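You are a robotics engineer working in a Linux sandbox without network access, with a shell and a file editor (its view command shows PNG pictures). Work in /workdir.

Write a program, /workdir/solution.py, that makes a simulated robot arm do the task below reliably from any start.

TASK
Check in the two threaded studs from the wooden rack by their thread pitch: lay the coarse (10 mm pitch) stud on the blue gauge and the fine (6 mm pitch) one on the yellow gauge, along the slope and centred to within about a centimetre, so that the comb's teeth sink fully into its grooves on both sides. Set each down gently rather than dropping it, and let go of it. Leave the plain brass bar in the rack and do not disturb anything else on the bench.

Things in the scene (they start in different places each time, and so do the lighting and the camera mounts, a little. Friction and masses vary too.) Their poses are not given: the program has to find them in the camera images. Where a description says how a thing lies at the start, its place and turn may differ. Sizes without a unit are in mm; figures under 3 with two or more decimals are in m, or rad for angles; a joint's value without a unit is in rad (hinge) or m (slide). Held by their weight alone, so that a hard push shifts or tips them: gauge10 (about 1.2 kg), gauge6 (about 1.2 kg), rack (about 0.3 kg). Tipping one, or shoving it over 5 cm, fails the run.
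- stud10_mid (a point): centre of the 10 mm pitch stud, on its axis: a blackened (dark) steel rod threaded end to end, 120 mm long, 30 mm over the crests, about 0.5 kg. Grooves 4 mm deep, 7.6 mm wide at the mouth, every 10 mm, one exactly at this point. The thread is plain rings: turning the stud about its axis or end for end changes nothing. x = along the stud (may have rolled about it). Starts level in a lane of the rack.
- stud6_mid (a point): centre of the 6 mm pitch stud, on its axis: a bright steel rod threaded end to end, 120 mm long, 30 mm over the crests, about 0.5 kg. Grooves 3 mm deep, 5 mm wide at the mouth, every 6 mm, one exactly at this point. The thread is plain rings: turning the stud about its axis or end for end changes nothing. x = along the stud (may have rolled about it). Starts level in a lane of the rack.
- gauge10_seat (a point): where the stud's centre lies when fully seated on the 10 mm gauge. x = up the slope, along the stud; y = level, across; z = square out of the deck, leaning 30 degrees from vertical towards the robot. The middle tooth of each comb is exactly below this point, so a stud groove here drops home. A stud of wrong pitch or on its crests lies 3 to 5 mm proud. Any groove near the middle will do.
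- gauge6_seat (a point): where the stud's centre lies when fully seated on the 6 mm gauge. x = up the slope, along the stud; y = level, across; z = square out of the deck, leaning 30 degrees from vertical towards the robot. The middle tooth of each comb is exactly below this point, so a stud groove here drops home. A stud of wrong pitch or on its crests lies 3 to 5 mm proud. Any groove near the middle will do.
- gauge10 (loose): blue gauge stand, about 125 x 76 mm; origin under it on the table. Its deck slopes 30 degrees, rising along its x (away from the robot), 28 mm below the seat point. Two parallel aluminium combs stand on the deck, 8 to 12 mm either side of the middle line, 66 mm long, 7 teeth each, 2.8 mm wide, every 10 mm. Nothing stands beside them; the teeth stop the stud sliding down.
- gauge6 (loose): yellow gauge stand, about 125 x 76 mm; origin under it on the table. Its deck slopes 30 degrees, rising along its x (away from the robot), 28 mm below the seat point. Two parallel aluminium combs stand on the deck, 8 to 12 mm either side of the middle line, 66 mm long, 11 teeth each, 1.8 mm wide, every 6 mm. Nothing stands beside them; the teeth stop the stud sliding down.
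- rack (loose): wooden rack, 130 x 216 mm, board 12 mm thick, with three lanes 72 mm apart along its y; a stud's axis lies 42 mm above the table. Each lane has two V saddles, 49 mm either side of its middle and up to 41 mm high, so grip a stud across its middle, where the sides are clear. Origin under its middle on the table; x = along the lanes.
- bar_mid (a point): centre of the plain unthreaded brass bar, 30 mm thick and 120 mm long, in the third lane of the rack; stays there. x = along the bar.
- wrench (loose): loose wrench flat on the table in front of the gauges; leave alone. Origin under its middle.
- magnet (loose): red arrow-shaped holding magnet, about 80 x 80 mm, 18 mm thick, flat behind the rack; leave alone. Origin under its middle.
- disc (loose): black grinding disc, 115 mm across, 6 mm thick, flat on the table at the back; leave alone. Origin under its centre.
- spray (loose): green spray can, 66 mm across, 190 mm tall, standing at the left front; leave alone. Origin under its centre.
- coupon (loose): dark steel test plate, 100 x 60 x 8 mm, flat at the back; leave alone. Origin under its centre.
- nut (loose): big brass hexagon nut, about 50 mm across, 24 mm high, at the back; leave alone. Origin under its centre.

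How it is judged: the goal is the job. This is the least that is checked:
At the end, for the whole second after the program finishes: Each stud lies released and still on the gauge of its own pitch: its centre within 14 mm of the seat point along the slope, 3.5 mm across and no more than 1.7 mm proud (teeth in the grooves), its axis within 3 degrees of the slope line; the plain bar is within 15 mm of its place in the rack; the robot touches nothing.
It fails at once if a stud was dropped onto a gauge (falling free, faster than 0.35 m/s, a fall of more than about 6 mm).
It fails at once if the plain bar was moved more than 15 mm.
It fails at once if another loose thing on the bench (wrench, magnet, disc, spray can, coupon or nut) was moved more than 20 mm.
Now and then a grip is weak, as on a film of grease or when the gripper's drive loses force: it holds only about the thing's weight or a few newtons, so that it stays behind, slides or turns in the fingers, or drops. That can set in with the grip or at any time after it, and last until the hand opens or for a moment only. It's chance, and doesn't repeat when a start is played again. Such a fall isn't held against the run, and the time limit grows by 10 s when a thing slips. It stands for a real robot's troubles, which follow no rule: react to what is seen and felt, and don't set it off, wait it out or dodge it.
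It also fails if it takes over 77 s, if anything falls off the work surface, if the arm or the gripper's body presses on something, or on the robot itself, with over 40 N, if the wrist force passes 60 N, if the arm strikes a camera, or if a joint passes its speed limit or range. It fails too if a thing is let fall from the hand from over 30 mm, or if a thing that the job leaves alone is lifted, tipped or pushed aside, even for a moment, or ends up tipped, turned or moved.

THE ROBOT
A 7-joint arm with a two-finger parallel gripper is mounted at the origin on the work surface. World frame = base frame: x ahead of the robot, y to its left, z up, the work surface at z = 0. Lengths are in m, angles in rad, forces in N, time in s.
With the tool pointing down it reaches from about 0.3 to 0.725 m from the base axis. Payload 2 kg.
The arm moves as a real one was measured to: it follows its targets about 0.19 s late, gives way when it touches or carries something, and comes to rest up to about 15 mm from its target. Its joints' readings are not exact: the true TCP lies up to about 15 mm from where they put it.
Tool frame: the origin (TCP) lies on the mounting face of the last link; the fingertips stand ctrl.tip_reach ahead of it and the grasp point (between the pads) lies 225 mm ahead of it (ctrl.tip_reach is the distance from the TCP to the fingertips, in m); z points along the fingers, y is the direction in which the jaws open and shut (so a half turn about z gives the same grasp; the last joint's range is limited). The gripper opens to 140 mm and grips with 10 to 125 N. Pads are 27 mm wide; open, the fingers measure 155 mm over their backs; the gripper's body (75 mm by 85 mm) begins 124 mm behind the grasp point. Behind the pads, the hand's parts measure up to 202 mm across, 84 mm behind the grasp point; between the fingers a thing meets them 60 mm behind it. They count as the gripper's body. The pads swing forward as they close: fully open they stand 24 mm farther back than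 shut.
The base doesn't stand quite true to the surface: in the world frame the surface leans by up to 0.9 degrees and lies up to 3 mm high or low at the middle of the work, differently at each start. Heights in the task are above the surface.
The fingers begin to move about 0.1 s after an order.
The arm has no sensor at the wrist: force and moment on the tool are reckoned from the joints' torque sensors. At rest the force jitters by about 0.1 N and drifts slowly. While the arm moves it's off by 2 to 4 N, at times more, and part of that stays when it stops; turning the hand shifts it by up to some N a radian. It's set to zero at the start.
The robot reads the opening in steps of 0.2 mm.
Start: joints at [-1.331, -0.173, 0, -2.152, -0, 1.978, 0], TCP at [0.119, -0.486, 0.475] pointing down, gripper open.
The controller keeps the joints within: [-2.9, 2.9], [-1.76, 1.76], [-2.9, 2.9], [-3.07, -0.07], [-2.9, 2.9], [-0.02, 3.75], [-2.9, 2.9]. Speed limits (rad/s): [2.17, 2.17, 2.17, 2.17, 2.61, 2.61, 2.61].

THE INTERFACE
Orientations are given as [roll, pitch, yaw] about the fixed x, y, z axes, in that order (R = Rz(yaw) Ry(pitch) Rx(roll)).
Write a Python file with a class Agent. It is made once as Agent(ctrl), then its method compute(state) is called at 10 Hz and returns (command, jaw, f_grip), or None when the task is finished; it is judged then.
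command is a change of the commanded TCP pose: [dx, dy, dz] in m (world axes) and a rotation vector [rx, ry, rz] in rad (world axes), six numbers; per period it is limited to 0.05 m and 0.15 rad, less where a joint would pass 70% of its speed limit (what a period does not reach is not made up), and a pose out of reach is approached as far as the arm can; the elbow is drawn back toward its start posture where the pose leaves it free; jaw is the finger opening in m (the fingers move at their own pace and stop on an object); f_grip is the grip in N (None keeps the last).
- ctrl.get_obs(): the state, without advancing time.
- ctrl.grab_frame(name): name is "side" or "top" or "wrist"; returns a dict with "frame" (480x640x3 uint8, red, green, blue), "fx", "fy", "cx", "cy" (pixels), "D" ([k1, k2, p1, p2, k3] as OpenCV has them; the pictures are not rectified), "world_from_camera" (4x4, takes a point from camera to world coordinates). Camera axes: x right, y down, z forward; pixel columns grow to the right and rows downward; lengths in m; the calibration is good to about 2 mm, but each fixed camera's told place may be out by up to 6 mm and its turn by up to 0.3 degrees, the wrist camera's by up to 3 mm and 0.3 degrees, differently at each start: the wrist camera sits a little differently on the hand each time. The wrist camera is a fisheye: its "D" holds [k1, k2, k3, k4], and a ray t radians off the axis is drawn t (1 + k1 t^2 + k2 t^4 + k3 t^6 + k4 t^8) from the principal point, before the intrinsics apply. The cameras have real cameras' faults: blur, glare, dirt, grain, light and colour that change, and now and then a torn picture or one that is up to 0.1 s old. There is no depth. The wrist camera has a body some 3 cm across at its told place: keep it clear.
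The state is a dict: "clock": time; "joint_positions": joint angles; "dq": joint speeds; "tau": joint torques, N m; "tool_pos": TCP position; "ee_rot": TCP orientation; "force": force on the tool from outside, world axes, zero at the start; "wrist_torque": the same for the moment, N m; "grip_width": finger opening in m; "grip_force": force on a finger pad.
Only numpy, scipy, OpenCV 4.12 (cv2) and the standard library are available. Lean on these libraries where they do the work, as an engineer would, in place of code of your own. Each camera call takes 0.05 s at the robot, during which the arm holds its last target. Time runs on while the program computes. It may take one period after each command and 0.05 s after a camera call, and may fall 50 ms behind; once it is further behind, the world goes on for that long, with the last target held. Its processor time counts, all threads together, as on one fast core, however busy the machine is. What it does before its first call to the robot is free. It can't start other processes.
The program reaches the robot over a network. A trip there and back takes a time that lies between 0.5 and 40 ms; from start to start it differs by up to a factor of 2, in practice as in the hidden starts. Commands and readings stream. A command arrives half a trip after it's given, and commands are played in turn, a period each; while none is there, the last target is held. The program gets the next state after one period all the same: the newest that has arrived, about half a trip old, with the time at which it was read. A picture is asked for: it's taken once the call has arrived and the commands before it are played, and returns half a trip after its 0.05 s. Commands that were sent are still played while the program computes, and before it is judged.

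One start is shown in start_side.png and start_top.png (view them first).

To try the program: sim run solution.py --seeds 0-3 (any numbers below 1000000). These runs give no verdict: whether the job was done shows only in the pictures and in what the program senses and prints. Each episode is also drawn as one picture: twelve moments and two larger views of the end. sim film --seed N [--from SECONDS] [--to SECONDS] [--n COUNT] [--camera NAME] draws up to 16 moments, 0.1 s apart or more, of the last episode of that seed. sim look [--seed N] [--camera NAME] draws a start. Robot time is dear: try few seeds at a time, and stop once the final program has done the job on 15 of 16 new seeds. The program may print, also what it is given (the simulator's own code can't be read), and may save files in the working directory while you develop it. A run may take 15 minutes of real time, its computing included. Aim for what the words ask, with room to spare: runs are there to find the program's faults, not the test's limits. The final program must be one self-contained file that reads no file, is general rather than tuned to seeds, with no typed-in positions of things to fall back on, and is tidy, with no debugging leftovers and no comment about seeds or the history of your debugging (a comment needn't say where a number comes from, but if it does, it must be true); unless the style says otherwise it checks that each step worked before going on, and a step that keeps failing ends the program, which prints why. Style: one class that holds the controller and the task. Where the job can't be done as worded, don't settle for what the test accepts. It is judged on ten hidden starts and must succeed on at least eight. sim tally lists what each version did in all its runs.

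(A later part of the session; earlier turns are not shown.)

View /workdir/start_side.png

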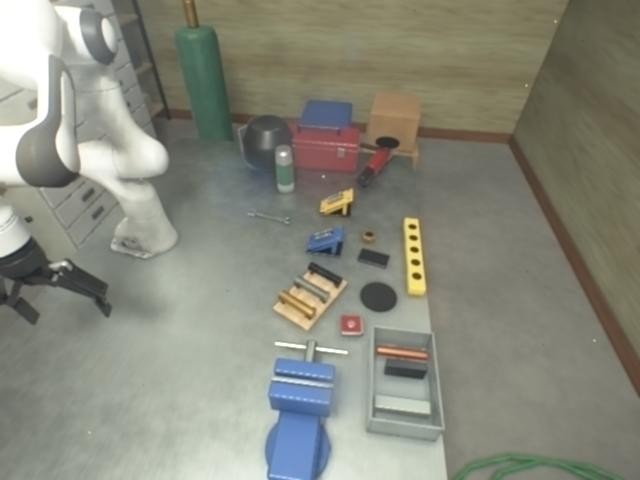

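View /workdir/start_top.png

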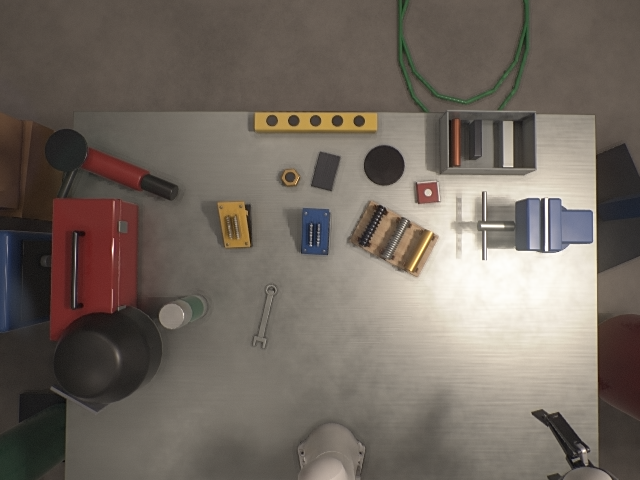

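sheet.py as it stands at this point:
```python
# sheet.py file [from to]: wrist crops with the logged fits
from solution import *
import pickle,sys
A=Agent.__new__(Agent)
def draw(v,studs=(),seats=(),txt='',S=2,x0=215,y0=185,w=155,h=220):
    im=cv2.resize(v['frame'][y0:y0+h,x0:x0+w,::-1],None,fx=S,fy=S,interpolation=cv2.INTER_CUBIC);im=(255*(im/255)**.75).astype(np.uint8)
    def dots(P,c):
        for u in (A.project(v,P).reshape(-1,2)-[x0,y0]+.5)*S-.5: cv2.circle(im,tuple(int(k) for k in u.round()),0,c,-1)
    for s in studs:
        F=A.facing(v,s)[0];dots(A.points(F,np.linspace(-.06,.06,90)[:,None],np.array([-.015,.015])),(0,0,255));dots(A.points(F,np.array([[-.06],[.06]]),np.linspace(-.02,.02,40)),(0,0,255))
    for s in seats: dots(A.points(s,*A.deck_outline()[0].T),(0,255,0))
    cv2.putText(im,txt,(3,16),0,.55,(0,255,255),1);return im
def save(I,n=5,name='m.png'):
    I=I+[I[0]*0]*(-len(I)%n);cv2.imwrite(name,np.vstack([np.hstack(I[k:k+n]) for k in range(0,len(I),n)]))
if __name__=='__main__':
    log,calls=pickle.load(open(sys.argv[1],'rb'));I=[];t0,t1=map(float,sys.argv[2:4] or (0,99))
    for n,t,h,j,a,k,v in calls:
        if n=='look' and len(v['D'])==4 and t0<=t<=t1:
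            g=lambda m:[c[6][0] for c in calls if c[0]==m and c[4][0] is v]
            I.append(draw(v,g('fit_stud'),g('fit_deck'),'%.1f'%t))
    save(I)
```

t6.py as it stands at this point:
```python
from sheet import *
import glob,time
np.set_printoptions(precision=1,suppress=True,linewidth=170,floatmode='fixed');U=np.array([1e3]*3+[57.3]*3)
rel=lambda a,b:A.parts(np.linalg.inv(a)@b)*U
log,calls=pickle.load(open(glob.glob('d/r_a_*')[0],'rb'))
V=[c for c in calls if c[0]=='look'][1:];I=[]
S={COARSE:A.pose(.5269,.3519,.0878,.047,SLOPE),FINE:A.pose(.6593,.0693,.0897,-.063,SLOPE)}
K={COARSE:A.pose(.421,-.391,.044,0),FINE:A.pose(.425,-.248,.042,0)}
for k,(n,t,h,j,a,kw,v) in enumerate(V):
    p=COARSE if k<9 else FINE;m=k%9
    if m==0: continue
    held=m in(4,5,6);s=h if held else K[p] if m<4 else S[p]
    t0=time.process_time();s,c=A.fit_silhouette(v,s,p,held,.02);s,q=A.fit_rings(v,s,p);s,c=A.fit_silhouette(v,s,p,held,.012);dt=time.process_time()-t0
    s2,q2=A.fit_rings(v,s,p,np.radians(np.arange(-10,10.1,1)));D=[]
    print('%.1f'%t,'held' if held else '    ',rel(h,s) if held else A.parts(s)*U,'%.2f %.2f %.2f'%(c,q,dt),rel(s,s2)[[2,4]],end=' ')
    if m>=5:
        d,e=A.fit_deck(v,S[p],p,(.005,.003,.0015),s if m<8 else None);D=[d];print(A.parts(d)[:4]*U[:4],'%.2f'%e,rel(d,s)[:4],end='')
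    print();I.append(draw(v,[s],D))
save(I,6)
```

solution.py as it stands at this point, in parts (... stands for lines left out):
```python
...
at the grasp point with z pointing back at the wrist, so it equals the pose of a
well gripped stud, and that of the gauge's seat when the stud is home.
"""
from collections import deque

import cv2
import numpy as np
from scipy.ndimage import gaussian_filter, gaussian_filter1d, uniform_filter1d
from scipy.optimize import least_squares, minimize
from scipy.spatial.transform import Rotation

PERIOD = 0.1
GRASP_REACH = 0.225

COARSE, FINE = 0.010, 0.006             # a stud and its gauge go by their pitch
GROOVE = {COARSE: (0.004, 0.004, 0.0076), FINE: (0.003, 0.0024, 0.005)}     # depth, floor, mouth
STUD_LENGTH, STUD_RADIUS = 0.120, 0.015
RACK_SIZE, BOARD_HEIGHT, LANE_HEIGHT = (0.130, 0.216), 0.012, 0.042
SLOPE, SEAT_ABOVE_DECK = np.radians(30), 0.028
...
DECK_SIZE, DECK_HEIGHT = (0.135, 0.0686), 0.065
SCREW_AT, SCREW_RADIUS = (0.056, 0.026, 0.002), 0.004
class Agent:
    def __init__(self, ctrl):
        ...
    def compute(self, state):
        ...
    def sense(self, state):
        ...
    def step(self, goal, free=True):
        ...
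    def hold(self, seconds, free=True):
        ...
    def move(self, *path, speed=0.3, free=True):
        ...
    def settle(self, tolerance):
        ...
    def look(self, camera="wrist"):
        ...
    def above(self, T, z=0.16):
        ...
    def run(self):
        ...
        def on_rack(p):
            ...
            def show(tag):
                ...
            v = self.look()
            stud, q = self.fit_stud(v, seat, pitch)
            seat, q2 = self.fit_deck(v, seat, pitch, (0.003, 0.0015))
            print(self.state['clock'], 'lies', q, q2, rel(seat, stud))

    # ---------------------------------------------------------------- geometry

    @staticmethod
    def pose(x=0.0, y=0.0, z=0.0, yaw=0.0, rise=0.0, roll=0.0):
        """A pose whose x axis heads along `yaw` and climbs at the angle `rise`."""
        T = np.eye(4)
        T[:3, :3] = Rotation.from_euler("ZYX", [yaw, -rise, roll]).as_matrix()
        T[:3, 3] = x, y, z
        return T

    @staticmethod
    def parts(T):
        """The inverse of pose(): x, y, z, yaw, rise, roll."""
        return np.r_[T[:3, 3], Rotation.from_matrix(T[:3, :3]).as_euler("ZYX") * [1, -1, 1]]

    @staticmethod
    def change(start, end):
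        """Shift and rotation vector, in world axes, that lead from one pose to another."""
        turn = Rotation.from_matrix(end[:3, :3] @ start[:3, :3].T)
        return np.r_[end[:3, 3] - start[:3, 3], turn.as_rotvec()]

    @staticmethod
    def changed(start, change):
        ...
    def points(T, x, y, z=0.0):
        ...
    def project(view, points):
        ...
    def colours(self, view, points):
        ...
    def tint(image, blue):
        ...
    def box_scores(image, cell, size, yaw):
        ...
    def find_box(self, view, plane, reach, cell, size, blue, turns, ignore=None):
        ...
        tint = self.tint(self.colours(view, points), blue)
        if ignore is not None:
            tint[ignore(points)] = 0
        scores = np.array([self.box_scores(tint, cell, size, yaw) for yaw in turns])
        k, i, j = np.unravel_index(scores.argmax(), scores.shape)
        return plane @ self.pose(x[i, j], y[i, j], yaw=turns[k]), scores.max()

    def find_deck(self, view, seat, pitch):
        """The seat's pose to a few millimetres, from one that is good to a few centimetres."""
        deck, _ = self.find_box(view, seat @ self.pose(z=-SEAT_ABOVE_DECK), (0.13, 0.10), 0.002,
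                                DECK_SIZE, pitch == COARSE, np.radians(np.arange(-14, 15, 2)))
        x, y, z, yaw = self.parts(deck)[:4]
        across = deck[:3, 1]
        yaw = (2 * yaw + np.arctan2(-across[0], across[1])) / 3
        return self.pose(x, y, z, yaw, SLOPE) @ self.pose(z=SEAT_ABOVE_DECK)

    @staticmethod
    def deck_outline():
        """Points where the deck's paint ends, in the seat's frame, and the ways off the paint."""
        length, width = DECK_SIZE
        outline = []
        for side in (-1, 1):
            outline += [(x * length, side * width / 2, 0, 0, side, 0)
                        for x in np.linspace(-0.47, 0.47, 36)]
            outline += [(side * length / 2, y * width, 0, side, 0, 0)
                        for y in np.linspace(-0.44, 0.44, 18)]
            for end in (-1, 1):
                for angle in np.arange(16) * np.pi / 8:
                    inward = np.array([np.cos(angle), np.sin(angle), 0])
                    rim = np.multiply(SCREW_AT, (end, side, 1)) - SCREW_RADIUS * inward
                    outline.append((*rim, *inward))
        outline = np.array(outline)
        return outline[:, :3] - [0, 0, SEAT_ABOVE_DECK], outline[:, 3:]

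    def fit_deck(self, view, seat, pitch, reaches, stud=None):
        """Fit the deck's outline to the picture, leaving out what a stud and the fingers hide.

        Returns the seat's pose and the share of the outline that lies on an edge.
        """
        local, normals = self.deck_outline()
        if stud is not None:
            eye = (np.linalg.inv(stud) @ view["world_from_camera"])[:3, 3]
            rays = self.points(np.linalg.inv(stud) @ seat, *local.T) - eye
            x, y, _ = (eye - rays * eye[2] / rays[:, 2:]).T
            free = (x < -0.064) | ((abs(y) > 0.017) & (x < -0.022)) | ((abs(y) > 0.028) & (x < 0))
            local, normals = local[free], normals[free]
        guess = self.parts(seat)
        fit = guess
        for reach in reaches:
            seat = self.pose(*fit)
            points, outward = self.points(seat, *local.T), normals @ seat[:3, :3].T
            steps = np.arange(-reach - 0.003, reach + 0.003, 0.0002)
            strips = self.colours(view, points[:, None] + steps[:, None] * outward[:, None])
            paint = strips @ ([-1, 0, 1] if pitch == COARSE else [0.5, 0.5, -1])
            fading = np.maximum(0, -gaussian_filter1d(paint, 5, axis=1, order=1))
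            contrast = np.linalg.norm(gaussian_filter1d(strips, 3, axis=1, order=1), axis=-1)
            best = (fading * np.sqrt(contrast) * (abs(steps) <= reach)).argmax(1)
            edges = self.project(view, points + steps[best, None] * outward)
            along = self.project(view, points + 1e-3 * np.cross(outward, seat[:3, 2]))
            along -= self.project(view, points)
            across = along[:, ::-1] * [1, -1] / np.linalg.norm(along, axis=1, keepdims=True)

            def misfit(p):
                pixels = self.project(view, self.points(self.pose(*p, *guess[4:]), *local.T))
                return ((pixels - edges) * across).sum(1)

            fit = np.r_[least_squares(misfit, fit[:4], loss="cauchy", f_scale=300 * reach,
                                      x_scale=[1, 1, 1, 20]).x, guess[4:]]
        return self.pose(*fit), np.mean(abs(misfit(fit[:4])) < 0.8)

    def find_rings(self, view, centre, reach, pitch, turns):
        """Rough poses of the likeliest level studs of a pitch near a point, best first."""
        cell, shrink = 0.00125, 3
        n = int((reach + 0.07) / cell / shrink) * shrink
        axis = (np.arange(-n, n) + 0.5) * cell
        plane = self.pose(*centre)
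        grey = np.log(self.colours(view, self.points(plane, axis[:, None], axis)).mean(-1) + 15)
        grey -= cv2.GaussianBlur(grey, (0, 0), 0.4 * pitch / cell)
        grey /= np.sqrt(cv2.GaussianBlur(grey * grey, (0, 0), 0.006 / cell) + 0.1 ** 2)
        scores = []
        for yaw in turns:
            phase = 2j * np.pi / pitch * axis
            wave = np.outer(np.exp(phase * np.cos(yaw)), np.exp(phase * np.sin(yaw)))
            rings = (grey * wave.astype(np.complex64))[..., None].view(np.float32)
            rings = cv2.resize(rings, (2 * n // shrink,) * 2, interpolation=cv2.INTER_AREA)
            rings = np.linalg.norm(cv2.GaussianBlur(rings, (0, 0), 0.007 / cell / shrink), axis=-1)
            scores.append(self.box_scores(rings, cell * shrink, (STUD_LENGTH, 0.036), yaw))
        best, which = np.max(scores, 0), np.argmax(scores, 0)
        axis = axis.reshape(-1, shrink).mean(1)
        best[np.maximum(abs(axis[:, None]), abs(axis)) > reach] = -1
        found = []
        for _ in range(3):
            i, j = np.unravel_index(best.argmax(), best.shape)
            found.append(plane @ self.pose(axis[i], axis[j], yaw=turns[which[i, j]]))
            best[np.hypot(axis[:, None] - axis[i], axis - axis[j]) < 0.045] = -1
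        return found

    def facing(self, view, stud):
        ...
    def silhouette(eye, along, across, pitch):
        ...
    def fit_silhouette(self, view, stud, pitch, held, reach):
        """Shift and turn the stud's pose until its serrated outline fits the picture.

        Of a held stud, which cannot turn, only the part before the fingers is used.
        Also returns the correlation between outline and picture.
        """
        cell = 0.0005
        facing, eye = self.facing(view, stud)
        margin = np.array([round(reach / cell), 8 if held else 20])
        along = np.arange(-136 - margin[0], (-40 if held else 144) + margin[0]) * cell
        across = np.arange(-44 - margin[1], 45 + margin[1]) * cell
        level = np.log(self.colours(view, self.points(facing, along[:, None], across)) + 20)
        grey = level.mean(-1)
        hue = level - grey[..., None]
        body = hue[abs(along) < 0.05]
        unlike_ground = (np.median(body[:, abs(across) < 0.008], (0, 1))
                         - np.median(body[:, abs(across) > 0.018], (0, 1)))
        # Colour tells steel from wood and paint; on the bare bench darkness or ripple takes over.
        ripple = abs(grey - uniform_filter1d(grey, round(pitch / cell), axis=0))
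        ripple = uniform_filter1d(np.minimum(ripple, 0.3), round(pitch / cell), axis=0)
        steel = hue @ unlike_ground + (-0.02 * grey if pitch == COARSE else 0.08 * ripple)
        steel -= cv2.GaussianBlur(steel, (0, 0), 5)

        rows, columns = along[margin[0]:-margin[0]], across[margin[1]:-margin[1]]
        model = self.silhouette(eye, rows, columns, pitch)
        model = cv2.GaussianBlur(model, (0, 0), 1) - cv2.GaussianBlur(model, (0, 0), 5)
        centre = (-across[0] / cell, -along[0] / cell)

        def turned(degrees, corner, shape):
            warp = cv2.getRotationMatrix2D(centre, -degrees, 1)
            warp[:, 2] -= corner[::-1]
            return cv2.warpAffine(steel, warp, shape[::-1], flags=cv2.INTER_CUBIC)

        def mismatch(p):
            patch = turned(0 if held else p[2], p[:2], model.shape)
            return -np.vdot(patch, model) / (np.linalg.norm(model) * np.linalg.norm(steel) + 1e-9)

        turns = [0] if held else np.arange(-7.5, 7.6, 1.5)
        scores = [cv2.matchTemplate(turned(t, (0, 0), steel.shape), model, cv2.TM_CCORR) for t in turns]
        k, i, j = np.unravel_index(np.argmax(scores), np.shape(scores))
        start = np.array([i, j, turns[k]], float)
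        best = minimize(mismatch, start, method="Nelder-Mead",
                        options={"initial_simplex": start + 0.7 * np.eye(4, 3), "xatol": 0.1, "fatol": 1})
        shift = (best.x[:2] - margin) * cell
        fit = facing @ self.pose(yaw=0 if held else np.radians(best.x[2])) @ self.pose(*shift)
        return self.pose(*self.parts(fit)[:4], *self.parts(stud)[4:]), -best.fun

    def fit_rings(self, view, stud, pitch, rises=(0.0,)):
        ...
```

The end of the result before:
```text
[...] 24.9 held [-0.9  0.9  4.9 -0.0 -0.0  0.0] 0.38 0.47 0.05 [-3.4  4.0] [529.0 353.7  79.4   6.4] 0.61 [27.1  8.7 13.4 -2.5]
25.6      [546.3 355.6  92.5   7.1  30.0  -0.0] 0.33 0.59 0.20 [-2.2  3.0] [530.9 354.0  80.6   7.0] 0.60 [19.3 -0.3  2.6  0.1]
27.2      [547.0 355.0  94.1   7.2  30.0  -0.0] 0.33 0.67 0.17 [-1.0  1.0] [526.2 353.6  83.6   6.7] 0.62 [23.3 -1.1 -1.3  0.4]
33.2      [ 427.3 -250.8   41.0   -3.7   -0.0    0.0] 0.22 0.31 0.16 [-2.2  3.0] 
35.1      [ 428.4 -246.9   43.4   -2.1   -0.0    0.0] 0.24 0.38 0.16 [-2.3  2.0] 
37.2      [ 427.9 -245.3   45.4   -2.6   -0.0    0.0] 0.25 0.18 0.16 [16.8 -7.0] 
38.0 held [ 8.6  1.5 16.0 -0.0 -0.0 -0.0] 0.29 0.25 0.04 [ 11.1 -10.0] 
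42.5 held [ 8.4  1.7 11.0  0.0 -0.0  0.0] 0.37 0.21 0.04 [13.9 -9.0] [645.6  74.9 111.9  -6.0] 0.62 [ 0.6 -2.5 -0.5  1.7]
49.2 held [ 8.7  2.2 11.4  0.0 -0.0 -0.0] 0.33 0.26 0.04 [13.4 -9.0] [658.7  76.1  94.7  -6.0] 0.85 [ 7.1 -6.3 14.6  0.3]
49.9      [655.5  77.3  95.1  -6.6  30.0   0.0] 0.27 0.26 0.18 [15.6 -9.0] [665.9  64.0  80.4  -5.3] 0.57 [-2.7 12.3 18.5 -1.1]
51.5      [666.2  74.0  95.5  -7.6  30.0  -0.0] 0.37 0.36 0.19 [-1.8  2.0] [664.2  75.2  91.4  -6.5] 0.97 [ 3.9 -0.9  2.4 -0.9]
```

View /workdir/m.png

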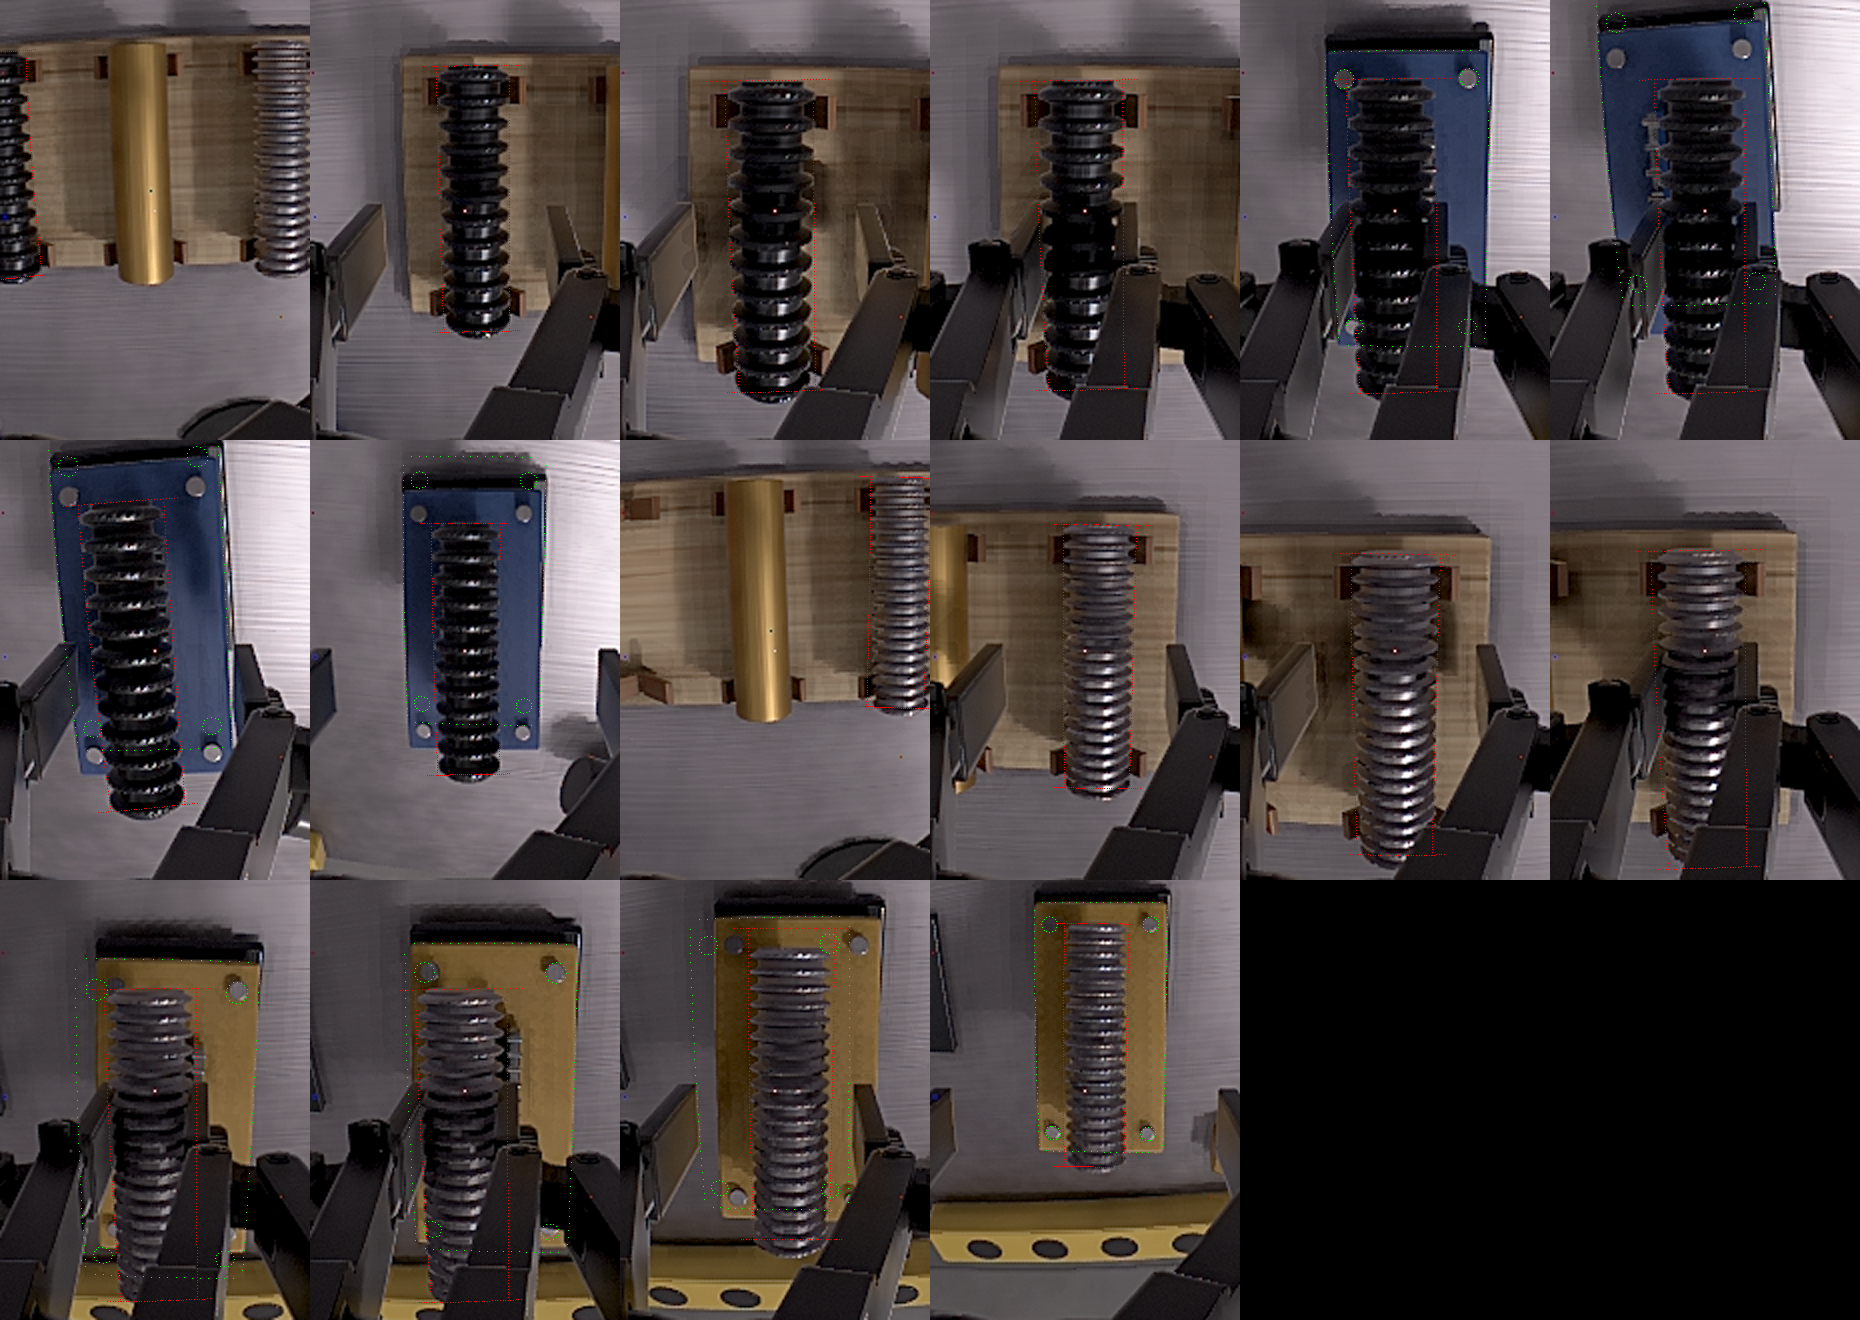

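```bash
cd /workdir; python3 - <<'E'
s=open('solution.py').read()
def cut(a,b,new):
    global s
    i=s.index(a);j=s.index(b,i) if b else len(s);s=s[:i]+new+s[j:]
cut('    def find_deck(','    def find_rings(','''    @staticmethod
    def deck_outline(screws):
        """Points where the deck's paint ends, in the seat's frame, and the ways off the paint."""
        length, width = DECK_SIZE
        outline = []
        for side in (-1, 1):
            outline += [(x * length, side * width / 2, 0, 0, side, 0)
                        for x in np.linspace(-0.47, 0.47, 36)]
            outline += [(side * length / 2, y * width, 0, side, 0, 0)
                        for y in np.linspace(-0.44, 0.44, 18)]
            for end in (-1, 1) if screws else ():
                for angle in np.arange(16) * np.pi / 8:
                    inward = np.array([np.cos(angle), np.sin(angle), 0])
                    rim = np.multiply(SCREW_AT, (end, side, 1)) - SCREW_RADIUS * inward
                    outline.append((*rim, *inward))
        outline = np.array(outline)
        return outline[:, :3] - [0, 0, SEAT_ABOVE_DECK], outline[:, 3:]

    def visible_outline(self, view, seat, held_stud, screws):
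        """The deck's outline without what a held stud and the fingers hide."""
        local, normals = self.deck_outline(screws)
        if held_stud is None:
            return local, normals
        eye = self.relative(held_stud, view["world_from_camera"])[:3, 3]
        rays = self.points(self.relative(held_stud, seat), *local.T) - eye
        x, y, _ = (eye - rays * eye[2] / rays[:, 2:]).T
        free = (x < -0.064) | ((abs(y) > 0.017) & (x < -0.022)) | ((abs(y) > 0.028) & (x < 0))
        return local[free], normals[free]

    def paint_edges(self, view, seat, pitch, local, normals, reach):
        """Steps along each normal of the outline, and how sharply the paint ends at each step."""
        steps = np.arange(-reach - 0.003, reach + 0.003, 0.0002)
        strips = local[:, None] + steps[:, None] * normals[:, None]
        strips = self.colours(view, self.points(seat, *np.moveaxis(strips, -1, 0)))
        paint = strips @ ([-1, 0, 1] if pitch == COARSE else [0.5, 0.5, -1])
        fading = np.maximum(0, -gaussian_filter1d(paint, 5, axis=1, order=1))
        contrast = np.linalg.norm(gaussian_filter1d(strips, 3, axis=1, order=1), axis=-1)
        return steps, fading * np.sqrt(contrast) * (abs(steps) <= reach)

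    def find_deck(self, view, seat, pitch, reach, held_stud=None):
        """Try all shifts up to `reach`, and small turns, of the seat for the best outline."""
        local, normals = self.visible_outline(view, seat, held_stud, screws=False)
        steps, edges = self.paint_edges(view, seat, pitch, local, normals, reach + 0.008)
        edges = gaussian_filter1d(np.sqrt(edges), 5, axis=1)
        x, y, turn = np.ogrid[-reach:reach:0.001, -reach:reach:0.001, -0.2:0.201:0.02]
        score = 0
        for (px, py, _), (nx, ny, _), edge in zip(local, normals, edges):
            offset = nx * (x - turn * py) if nx else ny * (y + turn * px)
            score = score + np.interp(offset, steps, edge)
        i, j, k = np.unravel_index(score.argmax(), score.shape)
        deck = self.points(seat, x.flat[i], y.flat[j], -SEAT_ABOVE_DECK)
        yaw = self.parts(seat)[3] + turn.flat[k]
        return self.pose(*deck, yaw, SLOPE) @ self.pose(z=SEAT_ABOVE_DECK)

    def fit_deck(self, view, seat, pitch, reach, held_stud=None):
        """The seat's exact pose, and the share of the deck's outline that lies on an edge."""
        seat = self.find_deck(view, seat, pitch, reach, held_stud)
        for reach in (0.004, 0.0025, 0.0015):
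            local, normals = self.visible_outline(view, seat, held_stud, screws=True)
            steps, edges = self.paint_edges(view, seat, pitch, local, normals, reach)

            def pixels(T, shift=0):
                return self.project(view, self.points(T, *(local + shift).T))

            seen = pixels(seat, steps[edges.argmax(1), None] * normals)
            along = pixels(seat, 1e-3 * np.cross(normals, [0, 0, 1])) - pixels(seat)
            across = along[:, ::-1] * [1, -1] / np.linalg.norm(along, axis=1, keepdims=True)
            fit = least_squares(lambda p: ((pixels(self.pose(*p, SLOPE)) - seen) * across).sum(1),
                                self.parts(seat)[:4], loss="cauchy", f_scale=300 * reach,
                                x_scale=[1, 1, 1, 20], ftol=1e-4)
            seat = self.pose(*fit.x, SLOPE)
        return seat, np.mean(abs(fit.fun) < 0.8)

''')
s=s.replace('''    @staticmethod
    def change(''','''    @staticmethod
    def relative(frame, T):
        """The pose T as seen from another frame."""
        return np.linalg.inv(frame) @ T

    @staticmethod
    def change(''')
cut('        centre = (-across[0]',None,'''        model *= np.where(rows < -0.055, 2, 1).astype(np.float32)[:, None]
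        pivot = -0.04 if held else -0.01

        def warped(degrees, percent, corner=(0, 0), shape=steel.shape):
            centre = (-across[0] / cell, (pivot - along[0]) / cell)
            warp = cv2.getRotationMatrix2D(centre, 0 if held else -degrees, 1 + percent / 100)
            warp[:, 2] -= corner[::-1]
            return cv2.warpAffine(steel, warp, shape[::-1], flags=cv2.INTER_CUBIC)

        def best_shift(degrees, percent):
            scores = cv2.matchTemplate(warped(degrees, percent), model, cv2.TM_CCORR)
            return scores.max(), degrees, percent, *np.unravel_index(scores.argmax(), scores.shape)

        degrees = 0 if held else max(best_shift(d, 0) for d in np.arange(-8, 8.1, 2))[1]
        start = np.array(max(best_shift(degrees, p) for p in np.arange(-6, 6.1, 2))[1:])
        fit = minimize(lambda p: -np.vdot(warped(*p[:2], p[2:], model.shape), model), start,
                       method="Nelder-Mead",
                       options={"initial_simplex": start + 0.7 * np.eye(5, 4), "xatol": 0.1, "fatol": np.inf})
        degrees, percent = 0 if held else fit.x[0], fit.x[1]
        # A picture that had to be enlarged shows a stud that is farther off.
        place = eye + ([pivot, 0, 0] - eye) * (1 + percent / 100)
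        shift = (fit.x[2:] - margin) * cell - [pivot, 0]
        found = facing @ self.pose(*place, np.radians(degrees)) @ self.pose(*shift)
        seen = warped(degrees, percent, fit.x[2:], model.shape)[abs(model) > 0.03]
        match = -fit.fun / (np.linalg.norm(model) * np.linalg.norm(seen) + 1e-9)
        return self.pose(*self.parts(found)[:4], *self.parts(stud)[4:]), match

    def fit_rings(self, view, stud, pitch, rises=(0.0,)):
        """Find the stud's distance, and the best of some added rises, from its rings' spacing.

        Also returns how clearly (0 to 1) the worse half of it shows rings of this pitch.
        """
        step = 0.0005
        along, across = np.arange(-0.058, 0.052, step), np.arange(-0.014, 0.0145, 0.001)
        facing, (x, _, z) = self.facing(view, stud)
        height = np.sqrt(np.maximum(0, (STUD_RADIUS - GROOVE[pitch][0] / 4) ** 2 - across ** 2))
        grey = self.colours(view, self.points(facing, along[:, None], across, height)).mean(-1)
        grey = gaussian_filter1d(np.log(grey + 15), 1.2, axis=0)
        grey -= uniform_filter1d(grey, round(pitch / step), axis=0)
        grey /= np.sqrt(gaussian_filter(grey * grey, (pitch / step / 2, 1)) + 0.03 ** 2)
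        # How like itself the picture is, at each place, a given distance farther on.
        lags = np.arange(round(2.8 * pitch / step))
        padded = np.pad(grey, ((0, len(lags)), (0, 0)))
        alike = np.stack([(grey * padded[n:n + len(grey)]).mean(1) for n in lags], 1)
        alike = RectBivariateSpline(along, lags * step, uniform_filter1d(alike, 6, axis=0))
        # Each candidate keeps the near end on its line of sight.
        near = -STUD_LENGTH / 2
        rise, scale, at = np.ix_(rises, np.arange(0.88, 1.12, 0.004), along[:-round(pitch / step):6])
        true = scale * (at - near) * z / (z * np.cos(rise) + (at - x) * np.sin(rise))

        def likeness(pitches):
            on = (true + pitches * pitch) / scale
            return alike.ev(at, x + (near - x + on * np.cos(rise)) * z / (z - on * np.sin(rise)) - at)

        once = likeness(1)
        i, j = np.unravel_index((once + likeness(2)).sum(-1).argmax(), once.shape[:2])
        end = self.points(facing, x + (near - x) * scale.flat[j], 0, z * (1 - scale.flat[j]))
        fit = self.pose(*end, *self.parts(stud)[3:] + [0, rises[i], 0]) @ self.pose(-near)
        return fit, min(half.mean() for half in np.array_split(once[i, j], 2))
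''')
s=s.replace("from scipy.ndimage","from scipy.interpolate import RectBivariateSpline\nfrom scipy.ndimage")
open('solution.py','w').write(s)
t=open('t6.py').read()
t=t.replace("s,q=A.fit_rings(v,s,p);s,c=A.fit_silhouette(v,s,p,held,.012);dt=time.process_time()-t0","dt=time.process_time()-t0;s1,q=A.fit_rings(v,s,p)").replace("rel(s,s2)[[2,4]]","rel(s,s1)[[2]],rel(s,s2)[[2,4]]").replace("(.005,.003,.0015),s if m<8","0.02,s if m<7")
open('t6.py','w').write(t)
E
sed -i 's/deck_outline()/deck_outline(1)/' sheet.py; OMP_NUM_THREADS=1 python3 t6.py
```

View /workdir/m.png

```text
8.4      [ 422.4 -394.7   43.5   -2.4   -0.0    0.0] 0.56 0.74 0.13 [1.2] [1.0 1.0] 
11.0      [ 421.0 -394.0   41.6   -3.1   -0.0    0.0] 0.47 0.62 0.11 [1.0] [ 1.0 -0.0] 
13.0      [ 421.0 -391.2   43.3   -1.7   -0.0    0.0] 0.42 0.43 0.11 [-1.6] [-2.2  1.0] 
13.8 held [ 0.5 -0.1 -4.6 -0.0 -0.0  0.0] 0.60 0.44 0.03 [4.2] [2.9 2.0] 
18.9 held [-0.2  0.9 -1.1 -0.0 -0.0  0.0] 0.68 0.49 0.03 [-0.0] [-3.2  4.0] [525.6 353.4  85.7   2.9] 0.87 [ 2.7 -2.8 15.6 -0.1]
24.9 held [-0.3  0.6 -0.5 -0.0 -0.0  0.0] 0.63 0.49 0.03 [-0.8] [-2.6  3.0] [541.1 355.1  87.0   7.3] 0.86 [13.5  8.2  7.6 -3.3]
25.6      [547.3 355.4  91.9   6.9  30.0  -0.0] 0.58 0.73 0.12 [-3.3] [-6.6  4.0] [540.7 355.2  87.5   6.9] 0.77 [ 7.9 -0.6  0.4 -0.0]
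27.2      [547.1 355.1  94.0   7.3  30.0  -0.0] 0.62 0.76 0.12 [-4.2] [-6.2  3.0] [541.3 354.9  89.2   7.0] 0.85 [ 7.4 -0.6  1.3  0.2]
33.2      [ 427.0 -251.1   44.5   -3.5   -0.0    0.0] 0.36 0.62 0.12 [-3.5] [-4.8  1.0] 
35.1      [ 427.9 -246.8   47.3   -2.2   -0.0    0.0] 0.43 0.62 0.12 [-4.8] [-5.7  1.0] 
37.2      [ 427.7 -245.0   47.1   -2.5   -0.0    0.0] 0.42 0.49 0.13 [-4.0] [-6.7  2.0] 
38.0 held [ 9.9  0.7  3.3 -0.0 -0.0 -0.0] 0.54 0.43 0.03 [-3.2] [-4.6  1.0] 
42.5 held [10.3  0.2 -0.3  0.0 -0.0  0.0] 0.55 0.40 0.03 [2.5] [1.9 1.0] [661.1  76.4  88.8  -6.2] 0.91 [ 0.9 -6.8 15.8  1.9]
49.2 held [10.2  0.6 -0.1  0.0 -0.0 -0.0] 0.57 0.38 0.04 [2.5] [1.9 1.0] [662.8  76.3  88.3  -6.1] 0.97 [ 8.3 -8.8 10.6  0.4]
49.9      [665.3  75.5  91.8  -6.5  30.0  -0.0] 0.72 0.65 0.12 [-0.9] [-3.1  2.0] [662.2  76.5  89.3  -6.6] 0.79 [ 4.0 -0.7  0.5  0.1]
51.5      [667.3  73.7  94.0  -7.7  30.0  -0.0] 0.65 0.60 0.12 [-1.1] [-1.2  1.0] [664.2  75.2  91.4  -6.5] 0.97 [ 4.1 -1.1  0.6 -1.1]
```

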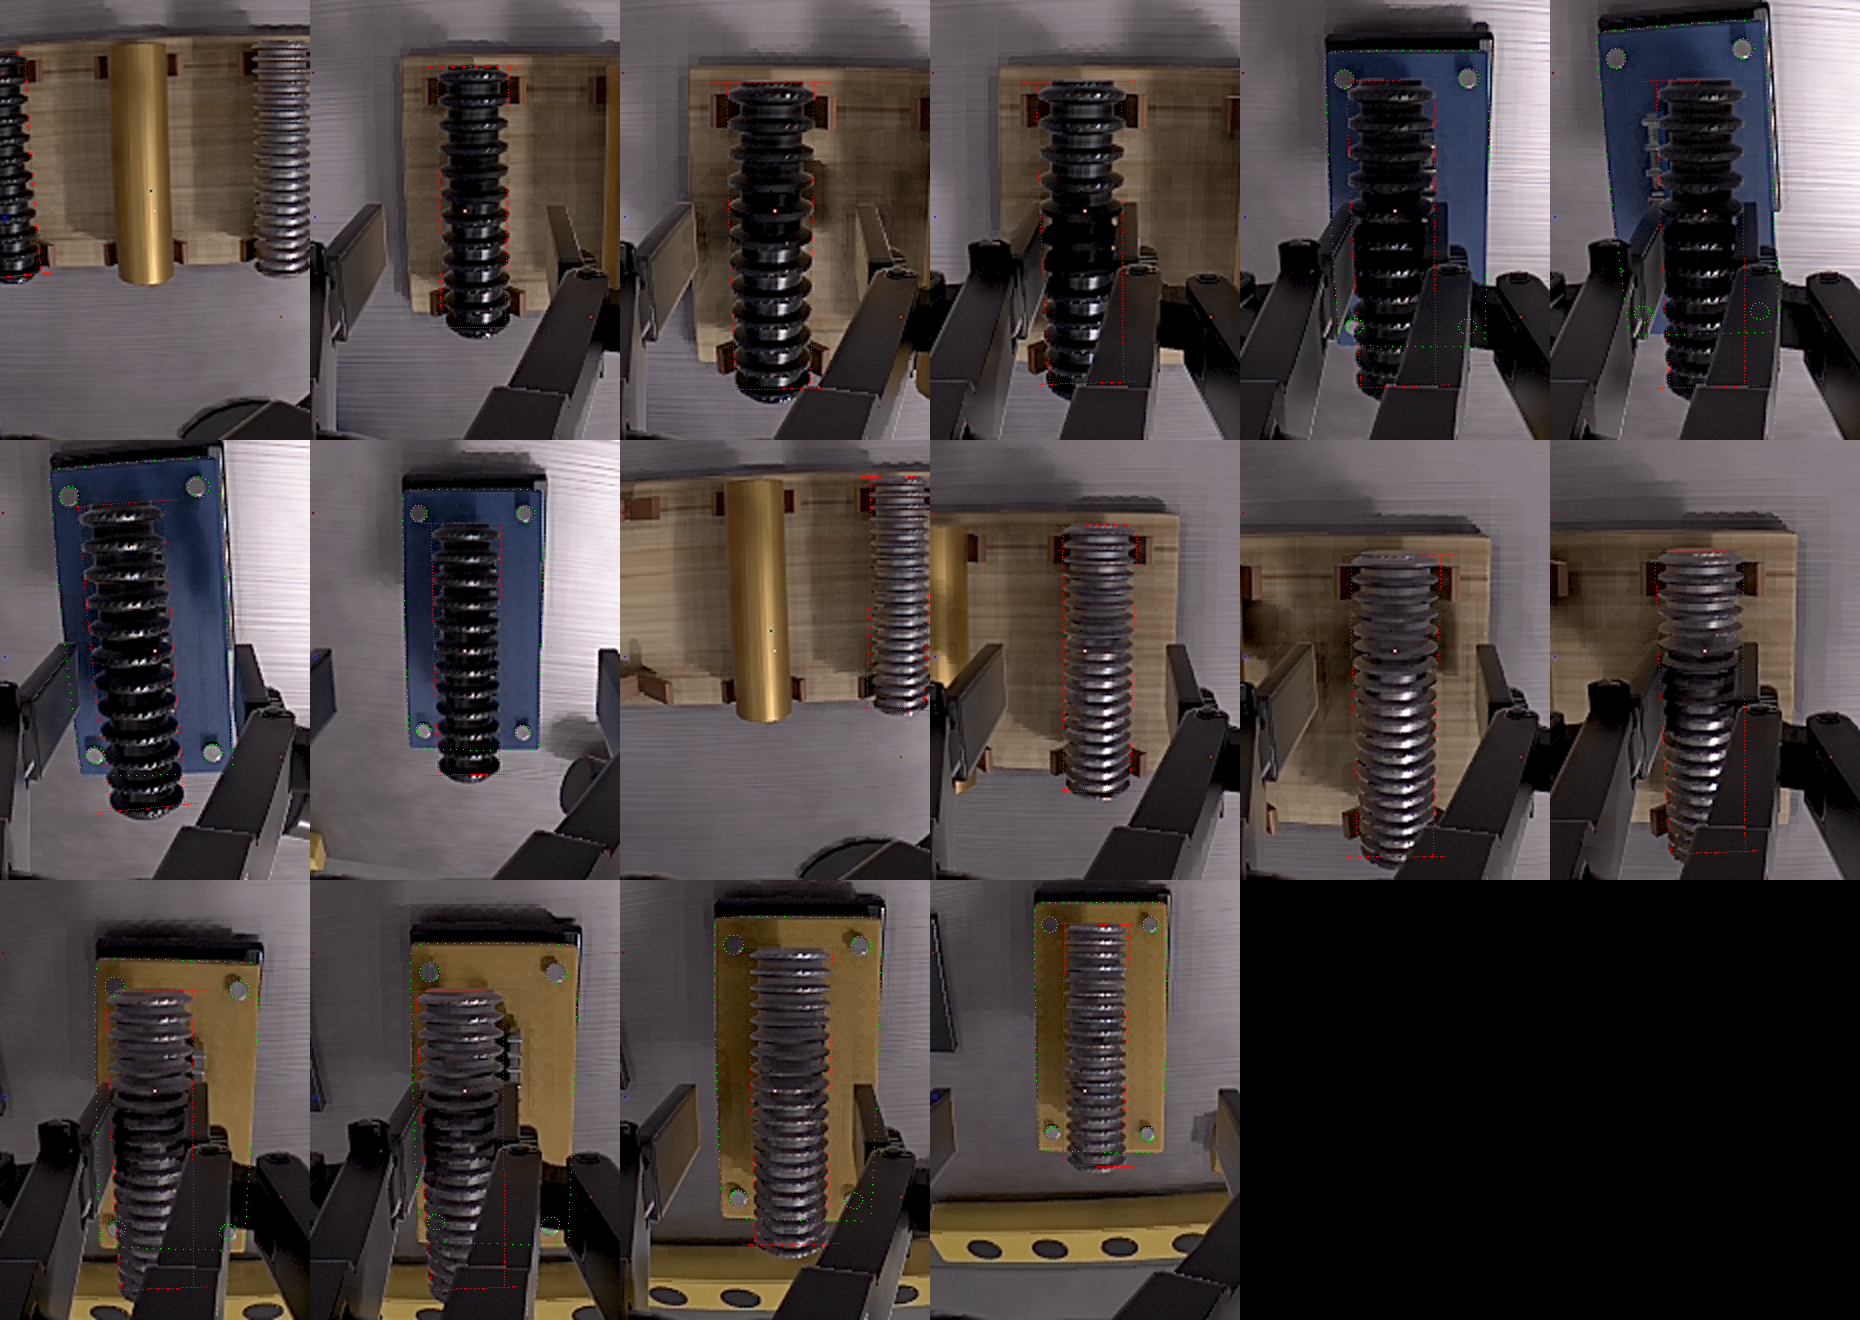

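```bash
cd /workdir; cat > t7.py <<'E'
from sheet import *
import glob
f=pickle.load(open(sorted(glob.glob('d/start*'))[0],'rb'))[1]['top']
for i in list(range(1,7))+list(range(9,39)):
    im=cv2.imread(f'pics/look_{i}.png');f['frame']=im[...,::-1].copy()
    c=cv2.HoughCircles(cv2.GaussianBlur(im[295:375,125:215,2],(0,0),.8),cv2.HOUGH_GRADIENT,1,50,param1=60,param2=8,minRadius=12,maxRadius=15)[0,0,:2]+[125,295]
    can=least_squares(lambda p:A.project(f,np.r_[p,.19])-c,[.4,.4]).x
    rack,_=A.find_box(f,A.pose(.52,0,.012),(.28,.5),.005,RACK_SIZE,False,np.radians(np.arange(-60,61,4)))
    on=lambda p:(abs(((p-rack[:3,3])@rack[:3,:3])[...,:2])<np.add(RACK_SIZE,.02)/2).all(-1);S=[];Q=[_]
    for p in(COARSE,FINE):
        d,q=A.find_box(f,A.pose(.52,0,DECK_HEIGHT),(.28,.5),.005,(.122,.074),p==COARSE,np.radians(np.arange(-36,37,6)),on);Q+=[q]
        S.append(A.find_deck(f,d@A.pose(rise=SLOPE)@A.pose(z=.028),p,.015))
    s=max(S,key=lambda s:s[1,3]);a=np.linspace(0,6.3,90);out=[]
    for lean in(0,6,12):
        x,y,z=A.points(np.linalg.inv(s@A.pose(rise=-np.radians(lean))),can[0]+.033*np.cos(a),can[1]+.033*np.sin(a),.19).T
        d=np.c_[abs(x)-.0375,abs(y)-.0425,.124-z];d2=np.c_[abs(x)-.02,abs(y)-.085,.07-z]
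        out.append(round(1e3*min((np.linalg.norm(k.clip(0),axis=1)+k.max(1).clip(None,0)).min() for k in(d,d2))))
    print(i-1 if i<7 else i-3,can.round(2),A.parts(s)[[0,1,3]].round(2),out,np.round(Q,2),'rmax %.2f'%max(np.hypot(*A.points(rack,0,k*.072)[:2]) for k in(-1,1)))
E
python3 t7.py
```

```text
0 [0.38 0.41] [0.57 0.4  0.26] [37, 53, 68] [0.61 0.67 0.57] rmax 0.70
1 [0.35 0.43] [0.53 0.31 0.28] [65, 76, 87] [0.61 0.58 0.46] rmax 0.60
2 [0.4  0.36] [ 0.56  0.18 -0.08] [87, 99, 111] [0.49 0.77 0.74] rmax 0.69
3 [0.4  0.34] [0.55 0.34 0.09] [4, 19, 33] [0.64 0.74 0.76] rmax 0.57
4 [0.35 0.36] [ 0.57  0.22 -0.02] [108, 126, 142] [0.72 0.77 0.68] rmax 0.52
5 [0.34 0.37] [ 0.64  0.19 -0.1 ] [185, 206, 225] [0.68 0.74 0.7 ] rmax 0.60
6 [0.35 0.39] [0.57 0.27 0.02] [90, 107, 123] [0.58 0.64 0.48] rmax 0.50
7 [0.4  0.39] [ 0.54  0.24 -0.14] [51, 66, 80] [0.55 0.72 0.66] rmax 0.71
8 [0.38 0.35] [0.6  0.2  0.04] [109, 124, 139] [0.62 0.84 0.6 ] rmax 0.62
9 [0.37 0.33] [0.55 0.34 0.19] [34, 50, 66] [0.57 0.65 0.71] rmax 0.68
10 [0.34 0.32] [0.6  0.16 0.38] [148, 157, 167] [0.67 0.67 0.57] rmax 0.63
11 [0.4  0.33] [ 0.52  0.32 -0.02] [-11, -4, 10] [0.3  0.81 0.79] rmax 0.65
12 [0.4 0.4] [ 0.57  0.34 -0.16] [36, 52, 67] [0.62 0.65 0.74] rmax 0.68
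13 [0.37 0.35] [ 0.52  0.34 -0.08] [13, 28, 42] [0.42 0.65 0.74] rmax 0.60
14 [0.33 0.35] [0.6  0.27 0.25] [130, 148, 165] [0.59 0.59 0.67] rmax 0.50
15 [0.39 0.31] [0.53 0.34 0.11] [12, 27, 41] [0.59 0.84 0.6 ] rmax 0.58
16 [0.41 0.31] [ 0.58  0.25 -0.04] [34, 50, 65] [0.49 0.59 0.51] rmax 0.58
17 [0.4 0.4] [0.58 0.29 0.17] [53, 65, 77] [0.48 0.77 0.67] rmax 0.49
18 [0.34 0.37] [ 0.55  0.32 -0.2 ] [68, 86, 103] [0.64 0.71 0.47] rmax 0.68
19 [0.33 0.37] [ 0.48  0.3  -0.22] [16, 31, 46] [0.5  0.7  0.69] rmax 0.56
20 [0.39 0.38] [0.57 0.33 0.03] [42, 59, 75] [0.65 0.64 0.7 ] rmax 0.50
21 [0.42 0.39] [ 0.57  0.27 -0.08] [43, 58, 72] [0.69 0.77 0.77] rmax 0.60
22 [0.41 0.33] [0.65 0.32 0.13] [93, 112, 130] [0.61 0.64 0.78] rmax 0.65
23 [0.33 0.38] [0.53 0.31 0.  ] [64, 81, 97] [0.46 0.63 0.67] rmax 0.59
24 [0.36 0.35] [0.58 0.22 0.  ] [101, 119, 135] [0.68 0.79 0.81] rmax 0.59
25 [0.38 0.34] [0.69 0.17 0.34] [193, 205, 217] [0.62 0.85 0.65] rmax 0.51
26 [0.37 0.35] [ 0.6   0.3  -0.04] [89, 108, 126] [0.59 0.69 0.71] rmax 0.63
27 [0.42 0.32] [ 0.64  0.31 -0.1 ] [70, 88, 105] [0.6  0.71 0.73] rmax 0.60
28 [0.33 0.37] [0.62 0.33 0.4 ] [128, 146, 163] [0.64 0.74 0.6 ] rmax 0.59
29 [0.38 0.34] [0.52 0.29 0.11] [11, 24, 36] [0.55 0.81 0.6 ] rmax 0.67
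30 [0.34 0.38] [ 0.63  0.28 -0.04] [144, 165, 184] [0.61 0.63 0.62] rmax 0.55
31 [0.36 0.33] [0.6  0.16 0.04] [130, 146, 161] [0.58 0.64 0.68] rmax 0.64
32 [0.39 0.38] [ 0.58  0.24 -0.08] [80, 96, 111] [0.46 0.26 0.69] rmax 0.71
33 [0.42 0.39] [ 0.56  0.22 -0.14] [68, 81, 94] [0.58 0.72 0.59] rmax 0.59
34 [0.4  0.33] [0.55 0.26 0.38] [10, 20, 32] [0.63 0.81 0.64] rmax 0.65
35 [0.32 0.39] [0.58 0.32 0.32] [110, 127, 143] [0.59 0.55 0.54] rmax 0.54
```

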